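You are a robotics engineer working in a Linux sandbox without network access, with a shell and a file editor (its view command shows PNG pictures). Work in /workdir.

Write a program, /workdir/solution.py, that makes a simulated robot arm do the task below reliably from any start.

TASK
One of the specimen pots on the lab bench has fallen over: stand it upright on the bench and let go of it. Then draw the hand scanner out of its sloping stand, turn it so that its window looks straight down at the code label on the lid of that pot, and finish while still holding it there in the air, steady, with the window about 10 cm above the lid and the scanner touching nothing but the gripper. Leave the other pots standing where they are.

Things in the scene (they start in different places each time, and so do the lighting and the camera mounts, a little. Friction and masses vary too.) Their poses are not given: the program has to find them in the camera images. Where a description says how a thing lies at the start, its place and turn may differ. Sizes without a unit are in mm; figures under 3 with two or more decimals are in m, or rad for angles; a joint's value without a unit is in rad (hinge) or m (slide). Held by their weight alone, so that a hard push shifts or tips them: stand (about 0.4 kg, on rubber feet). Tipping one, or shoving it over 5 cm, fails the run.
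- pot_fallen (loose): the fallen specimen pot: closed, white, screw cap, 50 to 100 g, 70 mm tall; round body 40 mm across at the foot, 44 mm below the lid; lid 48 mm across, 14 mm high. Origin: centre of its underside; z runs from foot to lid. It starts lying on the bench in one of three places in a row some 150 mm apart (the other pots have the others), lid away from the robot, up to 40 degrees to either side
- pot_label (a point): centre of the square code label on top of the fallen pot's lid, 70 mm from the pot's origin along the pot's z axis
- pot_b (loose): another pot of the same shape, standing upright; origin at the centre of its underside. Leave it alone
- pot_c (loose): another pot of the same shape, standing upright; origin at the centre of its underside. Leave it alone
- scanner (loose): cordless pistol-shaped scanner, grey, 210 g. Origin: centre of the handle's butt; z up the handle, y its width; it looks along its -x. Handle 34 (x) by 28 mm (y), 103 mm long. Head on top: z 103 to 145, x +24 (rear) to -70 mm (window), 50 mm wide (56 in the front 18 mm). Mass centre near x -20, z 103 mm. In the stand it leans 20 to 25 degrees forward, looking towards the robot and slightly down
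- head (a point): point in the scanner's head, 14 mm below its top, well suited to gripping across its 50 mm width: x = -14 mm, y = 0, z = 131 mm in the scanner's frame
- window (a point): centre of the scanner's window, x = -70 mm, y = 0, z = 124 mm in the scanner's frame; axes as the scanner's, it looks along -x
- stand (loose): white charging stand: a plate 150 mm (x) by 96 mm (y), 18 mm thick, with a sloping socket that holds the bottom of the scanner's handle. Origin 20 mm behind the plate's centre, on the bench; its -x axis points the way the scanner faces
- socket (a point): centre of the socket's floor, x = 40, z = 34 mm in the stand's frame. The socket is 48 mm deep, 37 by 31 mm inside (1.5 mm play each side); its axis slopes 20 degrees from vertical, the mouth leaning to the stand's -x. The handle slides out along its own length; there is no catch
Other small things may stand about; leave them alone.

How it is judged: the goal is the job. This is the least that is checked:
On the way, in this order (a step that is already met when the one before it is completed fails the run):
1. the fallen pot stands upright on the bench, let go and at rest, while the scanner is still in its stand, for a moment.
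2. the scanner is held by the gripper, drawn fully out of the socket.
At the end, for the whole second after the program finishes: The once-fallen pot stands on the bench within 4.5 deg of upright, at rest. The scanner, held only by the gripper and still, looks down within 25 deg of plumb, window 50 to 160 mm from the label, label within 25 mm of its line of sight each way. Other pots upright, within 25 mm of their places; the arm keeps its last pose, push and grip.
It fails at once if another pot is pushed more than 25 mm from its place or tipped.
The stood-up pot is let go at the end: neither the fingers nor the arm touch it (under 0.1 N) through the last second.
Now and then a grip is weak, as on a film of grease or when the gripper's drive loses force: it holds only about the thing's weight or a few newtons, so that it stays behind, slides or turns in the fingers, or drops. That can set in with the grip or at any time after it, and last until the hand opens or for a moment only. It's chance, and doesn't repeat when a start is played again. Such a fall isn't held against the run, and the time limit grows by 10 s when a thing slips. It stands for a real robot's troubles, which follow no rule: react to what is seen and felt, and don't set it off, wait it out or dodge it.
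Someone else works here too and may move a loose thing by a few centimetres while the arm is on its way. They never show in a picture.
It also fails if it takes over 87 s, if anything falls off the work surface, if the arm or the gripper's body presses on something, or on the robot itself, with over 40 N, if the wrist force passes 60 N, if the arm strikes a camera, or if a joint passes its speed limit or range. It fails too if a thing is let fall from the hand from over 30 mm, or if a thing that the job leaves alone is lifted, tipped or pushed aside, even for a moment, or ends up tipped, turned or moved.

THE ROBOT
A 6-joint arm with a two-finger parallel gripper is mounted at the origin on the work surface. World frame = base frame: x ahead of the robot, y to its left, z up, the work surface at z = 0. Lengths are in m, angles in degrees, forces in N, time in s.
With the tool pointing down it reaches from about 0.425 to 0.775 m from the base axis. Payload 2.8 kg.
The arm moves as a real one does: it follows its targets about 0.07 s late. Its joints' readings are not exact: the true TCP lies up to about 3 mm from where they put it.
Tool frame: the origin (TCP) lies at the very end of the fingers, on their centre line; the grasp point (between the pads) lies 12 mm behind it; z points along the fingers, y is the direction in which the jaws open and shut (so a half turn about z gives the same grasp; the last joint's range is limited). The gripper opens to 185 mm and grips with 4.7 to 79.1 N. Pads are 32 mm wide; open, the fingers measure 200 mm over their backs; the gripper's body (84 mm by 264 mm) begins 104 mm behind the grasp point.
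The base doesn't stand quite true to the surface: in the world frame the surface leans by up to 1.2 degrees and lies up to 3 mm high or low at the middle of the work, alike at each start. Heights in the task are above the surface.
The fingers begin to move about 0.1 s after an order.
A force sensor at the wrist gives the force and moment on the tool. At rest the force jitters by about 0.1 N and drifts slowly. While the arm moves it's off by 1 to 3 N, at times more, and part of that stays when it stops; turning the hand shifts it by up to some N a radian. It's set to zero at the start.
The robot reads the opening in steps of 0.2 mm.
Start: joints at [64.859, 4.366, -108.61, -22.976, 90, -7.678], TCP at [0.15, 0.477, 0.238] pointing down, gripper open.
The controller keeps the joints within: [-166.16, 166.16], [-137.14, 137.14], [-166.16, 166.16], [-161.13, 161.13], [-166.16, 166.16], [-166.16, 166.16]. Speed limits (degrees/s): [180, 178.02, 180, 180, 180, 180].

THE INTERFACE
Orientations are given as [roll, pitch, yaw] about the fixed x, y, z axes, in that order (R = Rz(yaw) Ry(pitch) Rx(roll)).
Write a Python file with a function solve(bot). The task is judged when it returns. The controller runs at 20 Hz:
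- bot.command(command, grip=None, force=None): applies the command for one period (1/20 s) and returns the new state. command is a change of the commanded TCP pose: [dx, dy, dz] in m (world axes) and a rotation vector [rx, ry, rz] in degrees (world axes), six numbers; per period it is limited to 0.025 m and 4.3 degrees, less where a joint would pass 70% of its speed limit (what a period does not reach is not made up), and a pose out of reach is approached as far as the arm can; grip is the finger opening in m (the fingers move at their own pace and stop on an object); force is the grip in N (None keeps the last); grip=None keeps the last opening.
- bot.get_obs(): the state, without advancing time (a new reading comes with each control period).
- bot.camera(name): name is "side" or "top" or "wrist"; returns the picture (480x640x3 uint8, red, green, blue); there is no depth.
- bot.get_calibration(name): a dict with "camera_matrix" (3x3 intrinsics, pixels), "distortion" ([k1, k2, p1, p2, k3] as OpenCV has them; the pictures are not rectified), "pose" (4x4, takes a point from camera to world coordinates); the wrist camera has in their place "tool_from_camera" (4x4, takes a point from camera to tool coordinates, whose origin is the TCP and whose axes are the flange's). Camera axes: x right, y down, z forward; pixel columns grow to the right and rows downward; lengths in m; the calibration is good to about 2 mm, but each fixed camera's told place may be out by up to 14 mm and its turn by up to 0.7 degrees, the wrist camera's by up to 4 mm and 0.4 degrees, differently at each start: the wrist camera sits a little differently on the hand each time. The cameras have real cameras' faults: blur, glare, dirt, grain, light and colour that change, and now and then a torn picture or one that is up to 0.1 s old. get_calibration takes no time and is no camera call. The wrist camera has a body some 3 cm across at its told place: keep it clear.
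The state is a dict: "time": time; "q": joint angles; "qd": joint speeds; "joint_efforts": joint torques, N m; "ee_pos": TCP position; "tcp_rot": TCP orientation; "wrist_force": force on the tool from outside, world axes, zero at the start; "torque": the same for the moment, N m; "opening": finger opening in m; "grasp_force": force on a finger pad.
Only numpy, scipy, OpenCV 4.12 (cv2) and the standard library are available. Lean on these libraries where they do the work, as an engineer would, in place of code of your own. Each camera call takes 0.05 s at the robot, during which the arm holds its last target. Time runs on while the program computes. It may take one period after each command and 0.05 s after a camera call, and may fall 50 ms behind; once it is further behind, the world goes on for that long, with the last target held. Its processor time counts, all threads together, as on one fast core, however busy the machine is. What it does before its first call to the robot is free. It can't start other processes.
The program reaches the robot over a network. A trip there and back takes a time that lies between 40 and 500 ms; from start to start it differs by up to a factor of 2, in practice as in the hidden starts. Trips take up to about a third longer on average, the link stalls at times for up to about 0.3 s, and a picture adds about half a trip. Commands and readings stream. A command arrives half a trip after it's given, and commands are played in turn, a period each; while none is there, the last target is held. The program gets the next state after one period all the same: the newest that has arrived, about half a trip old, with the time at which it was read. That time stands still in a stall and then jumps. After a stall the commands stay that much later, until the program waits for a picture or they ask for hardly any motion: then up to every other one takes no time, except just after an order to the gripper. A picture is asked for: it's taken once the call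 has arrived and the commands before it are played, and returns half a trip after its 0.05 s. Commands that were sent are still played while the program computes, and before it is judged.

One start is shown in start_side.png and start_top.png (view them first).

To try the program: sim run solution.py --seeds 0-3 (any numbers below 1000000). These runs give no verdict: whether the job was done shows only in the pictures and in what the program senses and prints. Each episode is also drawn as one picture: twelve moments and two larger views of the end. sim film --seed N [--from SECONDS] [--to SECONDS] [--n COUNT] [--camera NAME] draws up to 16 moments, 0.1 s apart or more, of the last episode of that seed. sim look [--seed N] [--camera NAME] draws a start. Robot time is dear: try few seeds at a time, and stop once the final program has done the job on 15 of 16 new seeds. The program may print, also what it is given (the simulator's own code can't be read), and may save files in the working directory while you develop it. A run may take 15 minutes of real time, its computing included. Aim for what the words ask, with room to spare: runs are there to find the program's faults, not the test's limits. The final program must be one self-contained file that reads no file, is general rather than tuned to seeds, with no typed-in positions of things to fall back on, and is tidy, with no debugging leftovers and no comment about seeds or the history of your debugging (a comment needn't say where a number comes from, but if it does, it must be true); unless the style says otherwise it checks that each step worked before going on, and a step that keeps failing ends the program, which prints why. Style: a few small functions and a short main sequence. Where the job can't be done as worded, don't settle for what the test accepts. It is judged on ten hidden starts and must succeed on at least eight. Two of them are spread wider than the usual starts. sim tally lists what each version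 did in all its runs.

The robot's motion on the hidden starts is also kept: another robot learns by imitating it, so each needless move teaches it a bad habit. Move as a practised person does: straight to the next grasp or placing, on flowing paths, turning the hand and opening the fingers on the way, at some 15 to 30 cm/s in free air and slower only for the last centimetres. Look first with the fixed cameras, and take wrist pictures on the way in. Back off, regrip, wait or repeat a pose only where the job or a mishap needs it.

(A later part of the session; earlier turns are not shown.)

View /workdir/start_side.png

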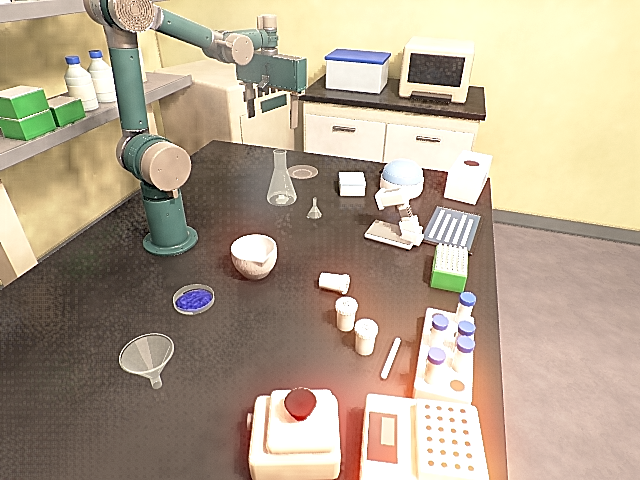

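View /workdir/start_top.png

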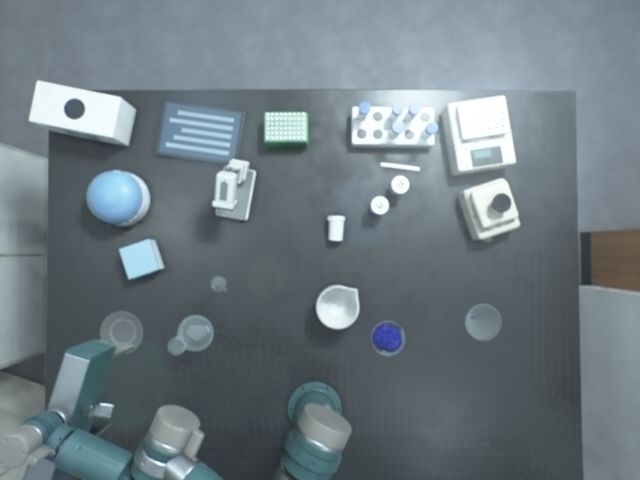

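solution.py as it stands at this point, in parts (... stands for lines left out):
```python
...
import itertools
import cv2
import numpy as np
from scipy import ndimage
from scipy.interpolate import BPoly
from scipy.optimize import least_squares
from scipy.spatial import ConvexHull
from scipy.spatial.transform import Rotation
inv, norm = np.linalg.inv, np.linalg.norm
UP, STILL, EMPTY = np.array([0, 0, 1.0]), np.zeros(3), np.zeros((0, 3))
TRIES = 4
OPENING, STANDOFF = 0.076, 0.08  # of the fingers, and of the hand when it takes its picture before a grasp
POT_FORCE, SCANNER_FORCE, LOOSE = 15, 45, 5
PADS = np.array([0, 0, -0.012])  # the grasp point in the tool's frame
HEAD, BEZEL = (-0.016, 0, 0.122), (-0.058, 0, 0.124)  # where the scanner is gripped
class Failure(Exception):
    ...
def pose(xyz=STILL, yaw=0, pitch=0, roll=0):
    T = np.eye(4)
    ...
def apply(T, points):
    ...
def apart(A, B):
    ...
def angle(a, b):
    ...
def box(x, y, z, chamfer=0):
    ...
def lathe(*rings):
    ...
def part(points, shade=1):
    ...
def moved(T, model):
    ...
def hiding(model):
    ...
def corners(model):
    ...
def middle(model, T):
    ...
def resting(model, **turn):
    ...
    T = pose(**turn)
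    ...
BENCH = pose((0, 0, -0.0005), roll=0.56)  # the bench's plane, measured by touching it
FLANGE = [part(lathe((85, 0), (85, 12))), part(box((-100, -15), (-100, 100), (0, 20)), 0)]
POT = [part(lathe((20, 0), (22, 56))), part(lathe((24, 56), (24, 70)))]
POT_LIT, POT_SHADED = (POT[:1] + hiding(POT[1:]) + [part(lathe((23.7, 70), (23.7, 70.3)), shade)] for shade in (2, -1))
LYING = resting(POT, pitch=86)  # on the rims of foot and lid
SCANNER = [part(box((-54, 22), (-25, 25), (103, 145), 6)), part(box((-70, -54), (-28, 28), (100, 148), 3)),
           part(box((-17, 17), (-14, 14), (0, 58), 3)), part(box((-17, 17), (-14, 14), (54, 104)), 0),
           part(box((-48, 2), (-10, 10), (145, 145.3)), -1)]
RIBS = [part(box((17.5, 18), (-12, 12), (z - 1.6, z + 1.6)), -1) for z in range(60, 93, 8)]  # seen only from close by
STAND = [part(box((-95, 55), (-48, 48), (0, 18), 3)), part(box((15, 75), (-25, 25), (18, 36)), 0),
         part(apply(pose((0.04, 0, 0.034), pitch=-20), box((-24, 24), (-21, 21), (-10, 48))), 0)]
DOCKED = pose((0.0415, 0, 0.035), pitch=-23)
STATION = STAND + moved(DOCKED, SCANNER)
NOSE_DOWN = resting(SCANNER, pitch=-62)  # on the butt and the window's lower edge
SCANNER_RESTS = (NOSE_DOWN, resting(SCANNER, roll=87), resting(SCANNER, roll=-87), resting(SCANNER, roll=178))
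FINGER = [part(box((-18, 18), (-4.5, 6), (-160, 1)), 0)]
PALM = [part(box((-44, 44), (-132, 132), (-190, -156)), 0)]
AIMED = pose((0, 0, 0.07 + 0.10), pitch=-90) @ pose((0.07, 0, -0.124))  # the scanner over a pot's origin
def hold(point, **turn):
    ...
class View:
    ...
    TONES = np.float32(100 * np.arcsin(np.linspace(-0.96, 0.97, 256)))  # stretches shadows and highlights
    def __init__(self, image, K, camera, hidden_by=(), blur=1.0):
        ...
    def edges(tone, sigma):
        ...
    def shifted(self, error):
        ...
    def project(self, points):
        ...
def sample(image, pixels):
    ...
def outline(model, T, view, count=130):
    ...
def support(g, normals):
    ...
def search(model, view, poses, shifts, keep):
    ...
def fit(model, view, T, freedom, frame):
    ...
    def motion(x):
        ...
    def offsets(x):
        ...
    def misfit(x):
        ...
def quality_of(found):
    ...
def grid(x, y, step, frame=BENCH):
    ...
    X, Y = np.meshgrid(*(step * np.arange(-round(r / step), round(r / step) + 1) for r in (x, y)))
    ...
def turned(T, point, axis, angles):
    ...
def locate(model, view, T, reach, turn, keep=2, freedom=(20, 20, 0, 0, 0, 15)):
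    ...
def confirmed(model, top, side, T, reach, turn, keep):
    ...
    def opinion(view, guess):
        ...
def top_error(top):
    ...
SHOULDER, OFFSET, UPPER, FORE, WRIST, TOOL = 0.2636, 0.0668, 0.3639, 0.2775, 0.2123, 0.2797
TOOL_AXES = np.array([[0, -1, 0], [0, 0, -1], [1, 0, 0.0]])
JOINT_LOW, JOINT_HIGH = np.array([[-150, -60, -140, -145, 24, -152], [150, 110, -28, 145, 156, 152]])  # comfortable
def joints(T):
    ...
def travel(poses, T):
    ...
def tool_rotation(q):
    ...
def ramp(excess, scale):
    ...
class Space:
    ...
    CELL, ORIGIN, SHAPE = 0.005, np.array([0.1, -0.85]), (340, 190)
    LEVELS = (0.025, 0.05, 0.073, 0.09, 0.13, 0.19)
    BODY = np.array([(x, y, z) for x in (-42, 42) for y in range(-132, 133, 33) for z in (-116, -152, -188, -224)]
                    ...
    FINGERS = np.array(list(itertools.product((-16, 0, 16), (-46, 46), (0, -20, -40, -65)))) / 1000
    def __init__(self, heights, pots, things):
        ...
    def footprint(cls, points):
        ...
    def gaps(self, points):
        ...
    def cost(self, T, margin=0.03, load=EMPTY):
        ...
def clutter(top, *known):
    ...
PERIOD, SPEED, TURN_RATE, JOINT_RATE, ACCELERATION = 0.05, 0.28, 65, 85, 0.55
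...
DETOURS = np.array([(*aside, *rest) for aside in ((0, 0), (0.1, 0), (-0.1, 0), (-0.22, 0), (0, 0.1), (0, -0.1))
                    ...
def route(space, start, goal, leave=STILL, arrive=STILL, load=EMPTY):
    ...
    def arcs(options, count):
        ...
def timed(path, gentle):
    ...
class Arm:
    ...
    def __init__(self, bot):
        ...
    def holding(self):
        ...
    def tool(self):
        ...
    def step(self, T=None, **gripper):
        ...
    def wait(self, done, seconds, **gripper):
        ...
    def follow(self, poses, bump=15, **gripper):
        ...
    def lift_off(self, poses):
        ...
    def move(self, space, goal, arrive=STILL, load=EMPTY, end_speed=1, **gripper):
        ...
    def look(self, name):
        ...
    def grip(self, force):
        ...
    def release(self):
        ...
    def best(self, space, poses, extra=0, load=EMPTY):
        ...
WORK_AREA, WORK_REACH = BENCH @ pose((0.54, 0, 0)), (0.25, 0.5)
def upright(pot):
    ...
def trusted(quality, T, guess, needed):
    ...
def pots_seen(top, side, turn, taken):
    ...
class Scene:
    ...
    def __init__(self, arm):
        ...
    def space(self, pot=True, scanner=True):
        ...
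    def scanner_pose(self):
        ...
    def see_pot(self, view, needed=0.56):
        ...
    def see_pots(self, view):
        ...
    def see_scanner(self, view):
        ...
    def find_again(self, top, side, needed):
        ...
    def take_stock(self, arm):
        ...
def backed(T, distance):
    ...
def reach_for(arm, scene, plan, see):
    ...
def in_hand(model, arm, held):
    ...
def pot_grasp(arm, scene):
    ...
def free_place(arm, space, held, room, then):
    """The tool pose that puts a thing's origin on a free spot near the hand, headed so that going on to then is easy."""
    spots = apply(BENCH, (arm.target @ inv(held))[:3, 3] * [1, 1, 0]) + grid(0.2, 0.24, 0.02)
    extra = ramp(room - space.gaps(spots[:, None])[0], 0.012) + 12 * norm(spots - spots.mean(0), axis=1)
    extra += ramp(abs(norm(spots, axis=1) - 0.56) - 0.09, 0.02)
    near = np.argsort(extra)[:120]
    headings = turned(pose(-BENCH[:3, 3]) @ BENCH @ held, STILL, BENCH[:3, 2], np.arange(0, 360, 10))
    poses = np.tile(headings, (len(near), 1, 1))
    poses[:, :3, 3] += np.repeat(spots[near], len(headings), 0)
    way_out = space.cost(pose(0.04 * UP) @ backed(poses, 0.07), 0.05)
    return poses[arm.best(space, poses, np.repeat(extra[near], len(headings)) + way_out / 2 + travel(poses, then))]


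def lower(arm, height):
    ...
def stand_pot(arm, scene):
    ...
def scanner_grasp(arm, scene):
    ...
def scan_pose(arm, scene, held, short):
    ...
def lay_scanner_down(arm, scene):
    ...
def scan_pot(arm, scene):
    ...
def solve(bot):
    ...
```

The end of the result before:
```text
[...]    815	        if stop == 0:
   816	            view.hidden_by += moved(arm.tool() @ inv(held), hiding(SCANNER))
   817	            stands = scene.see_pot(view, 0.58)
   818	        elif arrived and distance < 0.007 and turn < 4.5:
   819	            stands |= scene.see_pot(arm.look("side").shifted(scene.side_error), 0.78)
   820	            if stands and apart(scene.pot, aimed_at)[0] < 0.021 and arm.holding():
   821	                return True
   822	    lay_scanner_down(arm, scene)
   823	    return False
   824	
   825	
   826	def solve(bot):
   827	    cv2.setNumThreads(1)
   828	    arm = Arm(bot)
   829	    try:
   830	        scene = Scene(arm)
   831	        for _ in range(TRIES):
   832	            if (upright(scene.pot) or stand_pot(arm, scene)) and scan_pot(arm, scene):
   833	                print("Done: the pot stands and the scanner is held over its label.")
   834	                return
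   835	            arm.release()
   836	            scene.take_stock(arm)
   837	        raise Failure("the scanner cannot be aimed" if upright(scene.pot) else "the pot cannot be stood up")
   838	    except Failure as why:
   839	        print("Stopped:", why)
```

```bash
cd /workdir && python3 - <<'E'
s=open('solution.py').read()
s=s.replace('''"""The tool pose that puts a thing's origin on a free spot near the hand, headed so that going on to then is easy."""''','''"""The tool pose that puts a thing's origin on a free spot nearby, headed so that going on to then is easy."""''')
open('solution.py','w').write(s)
E
awk 'length>120{print FILENAME": "FNR}' solution.py; md5sum solution.py; cat go.py; cat wrap.py; sim run solution.py --seeds 100-103
```

```text
ddf226dd177ccbb01da7c05a8ac19fee  solution.py
import sys,subprocess,re,os,pickle,cv2,numpy as np
from solution import *;from dev import *
open('run.py','w').write(open('solution.py').read()+'\nFAULT=%s\n'%(sys.argv[2] if len(sys.argv)>2 else None)+open('wrap.py').read())
out=subprocess.run(['sim','run','run.py','--seeds',sys.argv[1]],capture_output=True,text=True);out=out.stdout+out.stderr
print(re.sub(r'REC \S+','q_end',out).replace("(forces smoothed over 0.04 s; joint_speed as a share of its limit)",""));rows=[]
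for s,n in re.findall(r"seed (\d+): (?:(?!seed \d).)*?REC (\S+)",out,re.S):
    os.rename(n,f'd/R{s}.pkl');r=pickle.load(open(f'd/R{s}.pkl','rb'));ims=[]
    for m,im,K,cam,h,T,q in (r['fits'][-7:] if len(sys.argv)>2 else r['fits'][:7]):
        v=View(im,K,cam,h);o=im[:,:,::-1].copy();draw(o,m,T,v,(0,0,255),outline,1.0001);c=np.clip(v.project(middle(m,T)).astype(int),[130,150],[510,330]);o=o[c[1]-150:c[1]+150,c[0]-125:c[0]+125].copy();cv2.putText(o,'%s %.2f'%(s,q),(3,15),0,.5,(0,255,0),1);ims.append(o)
    ims+=[np.zeros((300,250,3),'uint8')]*(7-len(ims));ims.append(r['pics'][-2][1][90:390,210:460,::-1]);rows.append(np.hstack(ims))
if rows:cv2.imwrite('m0.png',np.vstack(rows))

import pickle as _pk, time as _tm, os as _os
_rec=dict(log=[],pics=[],fits=[],pots=[]);_solve=solve;_A=[None]
_F=dict(n=0,t=0)
class _Bot:
    def __init__(s,b):s.b=b
    def get_obs(s):return s.b.get_obs()
    def get_calibration(s,n):return s.b.get_calibration(n)
    def command(s,c,**k):
        if FAULT and len(FAULT)==4 and _F['n']>=FAULT[0] and _F['t']<999:
            _F['t']+=1
            if _F['t']==FAULT[1]:print(_t(),'INJECT',s.b.get_obs()['ee_pos'].round(3));k=dict(k,grip=s.b.get_obs()['opening']+FAULT[2]) if FAULT[2] else dict(k,force=4.7)
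            if _F['t']==FAULT[1]+FAULT[3]:k=dict(k,grip=0);_F['t']=999
        o=s.b.command(c,**k);_rec['log'].append(dict(o,c=c,k=k));return o
    def camera(s,n):
        im=s.b.camera(n);_rec['pics'].append((n,im,s.b.get_calibration(n),s.b.get_obs()));return im
def _t():return '%5.1f'%_A[0].get_obs()['time']
def _w(name,fmt):
    f=globals()[name]
    def g(*a,**k):
        r=f(*a,**k);m=fmt(a,r)
        if m:print(_t(),name,m)
        return r
    globals()[name]=g
def _nm(m):return 'POT' if m is POT or m is POT_LIT or m is POT_SHADED else 'STATION' if m is STATION else 'SCANNER' if len(m) in (5,10) else 'STAND' if m is STAND else 'X'
def _f(a,r):
    m,v,T=a[:3]
    if not v.hidden_by and len(a)>3 and a[3]==(0.055,0.055):return 'side q=%.2f %s'%(r[0][0],((r[0][1]-T)[:2,3]*1e3).round())
    if v.hidden_by and a[3]==(0.018,0.018):return 'other q=%.2f %s'%(r[0][0],((r[0][1]-T)[:2,3]*1e3).round())
    if v.hidden_by and r:
        F=_rec['fits'];e=(m,v.image,v.K,v.camera,v.hidden_by[:],r[0][1],r[0][0])
        if F and F[-1][1] is v.image and F[-1][0] is POT:F[-1]=max(F[-1],e,key=lambda x:x[6])
        else:F.append(e)
        return '%s q=%s shift=%s turn=%.1f'%(_nm(m),[round(float(x[0]),2) for x in r],((middle(m,r[0][1])-middle(m,T))*1e3).round(),np.degrees(Rotation.from_matrix((r[0][1]@inv(T))[:3,:3]).magnitude()))
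_w('locate',_f)
def _g(a,r):
    m,arm,held=a;v=r[0]
    if r[1] is None:_rec['fits'].append((m,v.image,v.K,v.camera,v.hidden_by[:],arm.tool()@inv(held),0));return 'None'
    tool=arm.tool();r=(fit(m,v,tool@inv(r[1]),(1,1,1,1,1,1),tool)[0],r[1]);_rec['fits'].append((m,v.image,v.K,v.camera,v.hidden_by[:],tool@inv(r[1]),r[0]));D=inv(held)@r[1];P=pose((0,0,-.012));D=inv(P)@D@P
    return '%s cam=%.1f q=%.2f d=%s rot=%s'%(_nm(m),arm.camera_aside*1e3,r[0],(D[:3,3]*1e3).round(1),Rotation.from_matrix(D[:3,:3]).as_rotvec(degrees=True).round(1))
_w('in_hand',_g)
def _m(name,fmt):
    f=getattr(Arm,name)
    def g(s,*a,**k):
        r=f(s,*a,**k);m=fmt(s,a,k,r)
        if m:print(_t(),name,m)
        return r
    setattr(Arm,name,g)
_m('grip',lambda s,a,k,r:'%s open=%.1f F=%.1f lean=%.0f'%(r,s.state['opening']*1e3,s.state['grasp_force'],angle(-UP,s.target[:3,2])))
_m('follow',lambda s,a,k,r:('STOP left=%.1fmm dF=%s open=%.1f F=%.1f'%(norm(a[0][-1][:3,3]-s.target[:3,3])*1e3,(s.forces[-1]-s.forces[0]).round(1),s.state['opening']*1e3,s.state['grasp_force'])) if not r else ('held open=%.1f F=%.1f'%(s.state['opening']*1e3,s.state['grasp_force']) if s.holding() and s.state['grasp_force']<10 else ''))
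_ts=Scene.take_stock
def _ts2(s,arm):
    print(_t(),'take_stock');_ts(s,arm);print(_t(),' ->',middle(POT,s.pot).round(3),s.pot[:3,2].round(2),None if s.scanner is None else s.scanner[:3].round(2).tolist())
Scene.take_stock=_ts2
def _pg(a,r):
    sc=a[1];sp=sc.space(pot=False);return 'at %s fgap=%.0f bgap=%.0f'%((apply(inv(sc.pot)@r,(0,0,-.012))*1e3).round(),sp.gaps(apply(r,Space.FINGERS)[None])[0][0]*1e3,sp.gaps(apply(r,Space.BODY)[None])[0][0]*1e3)
_w('pot_grasp',_pg)
_m('grip',lambda s,a,k,r:_F.update(n=_F['n']+1))
if FAULT and len(FAULT)==3:
    _P=pose((0,0,-.012));_wrong=lambda h:h@_P@pose(pitch=FAULT[2])@inv(_P);_n=[0,0]
    _G=['pot_grasp','scanner_grasp'][FAULT[0]];_og=globals()[_G];_ih=in_hand;_sp=scan_pose;_fp=free_place
    def _ng(arm,sc):
        g=_og(arm,sc)
        return g@_P@pose(pitch=FAULT[1])@inv(_P) if not _n[1] else g
    globals()[_G]=_ng
    def in_hand(m,arm,held):
        if (len(m)>4)==bool(FAULT[0]) and not _n[1]:_n[1]=1;held=_wrong(held)
        return _ih(m,arm,held)
    def scan_pose(arm,sc,held,aside=0):return _sp(arm,sc,_wrong(held) if FAULT[0] and not _n[1] else held,aside)
    def free_place(arm,sp,held,room,then):return _fp(arm,sp,_wrong(held) if not FAULT[0] and not _n[1] else held,room,then)
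    _w('lay_scanner_down',lambda a,r:'laid')
def solve(bot):
    _A[0]=bot
    try:_solve(_Bot(bot))
    finally:
        b=_Bot(bot);b.camera('side');b.camera('top')
        n='/workdir/d/r%d_%d.pkl'%(_tm.time()*1e3%1e10,_os.getpid());_pk.dump(_rec,open(n,'wb'));print('REC',n,bot.get_obs()['q'].round())
seed 100: ran (24.09 s, 2.58 s of it while the program computed)
  peaks (forces smoothed over 0.04 s; joint_speed as a share of its limit): {'wrist_N': 5.41, 'joint_speed': 0.36}
  printed:
    Done: the pot stands and the scanner is held over its label.
seed 101: ran (23.19 s, 2.14 s of it while the program computed)
  peaks (forces smoothed over 0.04 s; joint_speed as a share of its limit): {'wrist_N': 7.11, 'joint_speed': 0.36}
  printed:
    Done: the pot stands and the scanner is held over its label.
seed 102: stopped at 9.92 s: the arm or the gripper's body pressed on something with over 40 N (gripper body/arm wrist3 on powder_funnel_near7_c14) (9.92 s, 1.22 s of it while the program computed)
  peaks (forces smoothed over 0.04 s; joint_speed as a share of its limit): {'wrist_N': 32.12, 'joint_speed': 0.38}; upsets: ['pot_fallen was moved 26 mm at 4.1 s']
seed 103: ran (23.06 s, 2.27 s of it while the program computed)
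  peaks (forces smoothed over 0.04 s; joint_speed as a share of its limit): {'wrist_N': 10.4, 'joint_speed': 0.45}; upsets: ['pot_fallen was moved 18 mm at 3.1 s']
  printed:
    Done: the pot stands and the scanner is held over its label.
seed 100 drawn, picture: /workdir/pics/film_75_100.png
seed 101 drawn, picture: /workdir/pics/film_75_101.png
seed 102 drawn, picture: /workdir/pics/film_75_102.png
seed 103 drawn, picture: /workdir/pics/film_75_103.png
4 run
```

View /workdir/pics/film_75_102.png

```bash
cd /workdir && sim look --seed 102 --camera top; sim look --seed 102 --camera side; cat dev.py; ls d | head -80
```

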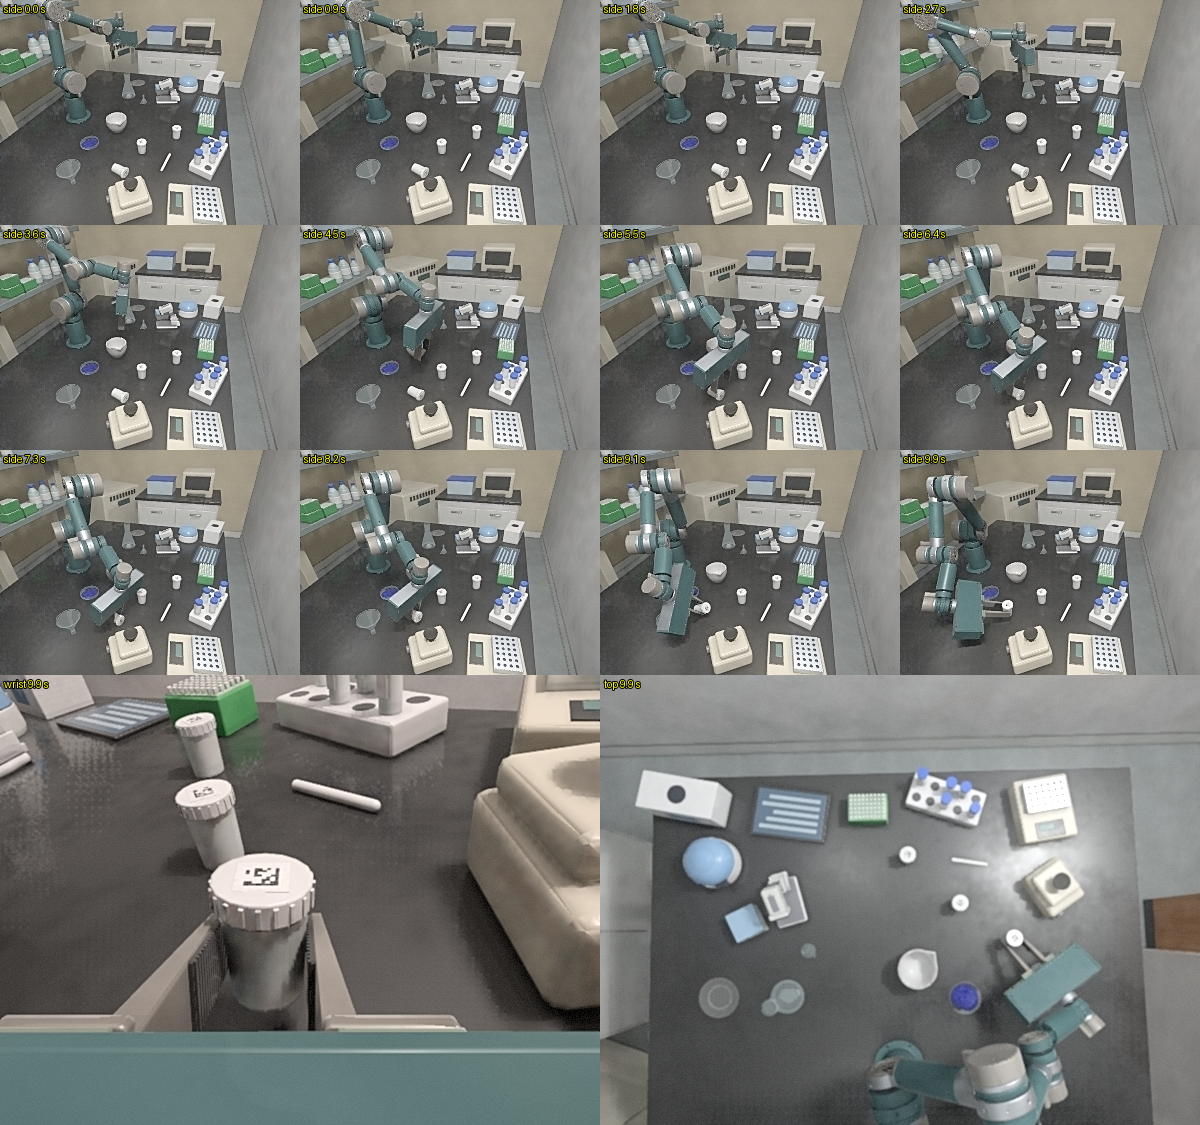

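```text
picture: /workdir/pics/look_1.png
picture: /workdir/pics/look_2.png
import cv2,numpy as np
def draw(im,model,T,view,col,outline,sc=1,txt=None):
    p,n=outline(model,T,view);u=view.project(p)
    for a in u: cv2.circle(im,tuple(int(v) for v in ((a+.5)*sc)),1 if sc>1 else 0,col,-1)
    if txt and len(u): cv2.putText(im,txt,tuple(int(v) for v in u.max(0)*sc),0,.45,col,1)
def tile(ims,w):
    ims=list(ims)
    while len(ims)%w: ims.append(ims[0]*0)
    return np.vstack([np.hstack(ims[i:i+w]) for i in range(0,len(ims),w)])
L0.pkl
L1.pkl
L10.pkl
L11.pkl
L12.pkl
L13.pkl
L14.pkl
L15.pkl
L16.pkl
L17.pkl
L18.pkl
L19.pkl
L2.pkl
L20.pkl
L21.pkl
L22.pkl
L23.pkl
L3.pkl
L4.pkl
L5.pkl
L6.pkl
L7.pkl
L8.pkl
L9.pkl
R0.pkl
R1.pkl
R10.pkl
R11.pkl
R12.pkl
R13.pkl
R14.pkl
R15.pkl
R16.pkl
R17.pkl
R18.pkl
R19.pkl
R2.pkl
R20.pkl
R21.pkl
R22.pkl
R23.pkl
R24.pkl
R25.pkl
R26.pkl
R27.pkl
R28.pkl
R29.pkl
R3.pkl
R30.pkl
R31.pkl
R32.pkl
R33.pkl
R34.pkl
R4.pkl
R5.pkl
R6.pkl
R7.pkl
R8.pkl
R9.pkl
ex1.pkl
ex2.pkl
scenes.pkl
```

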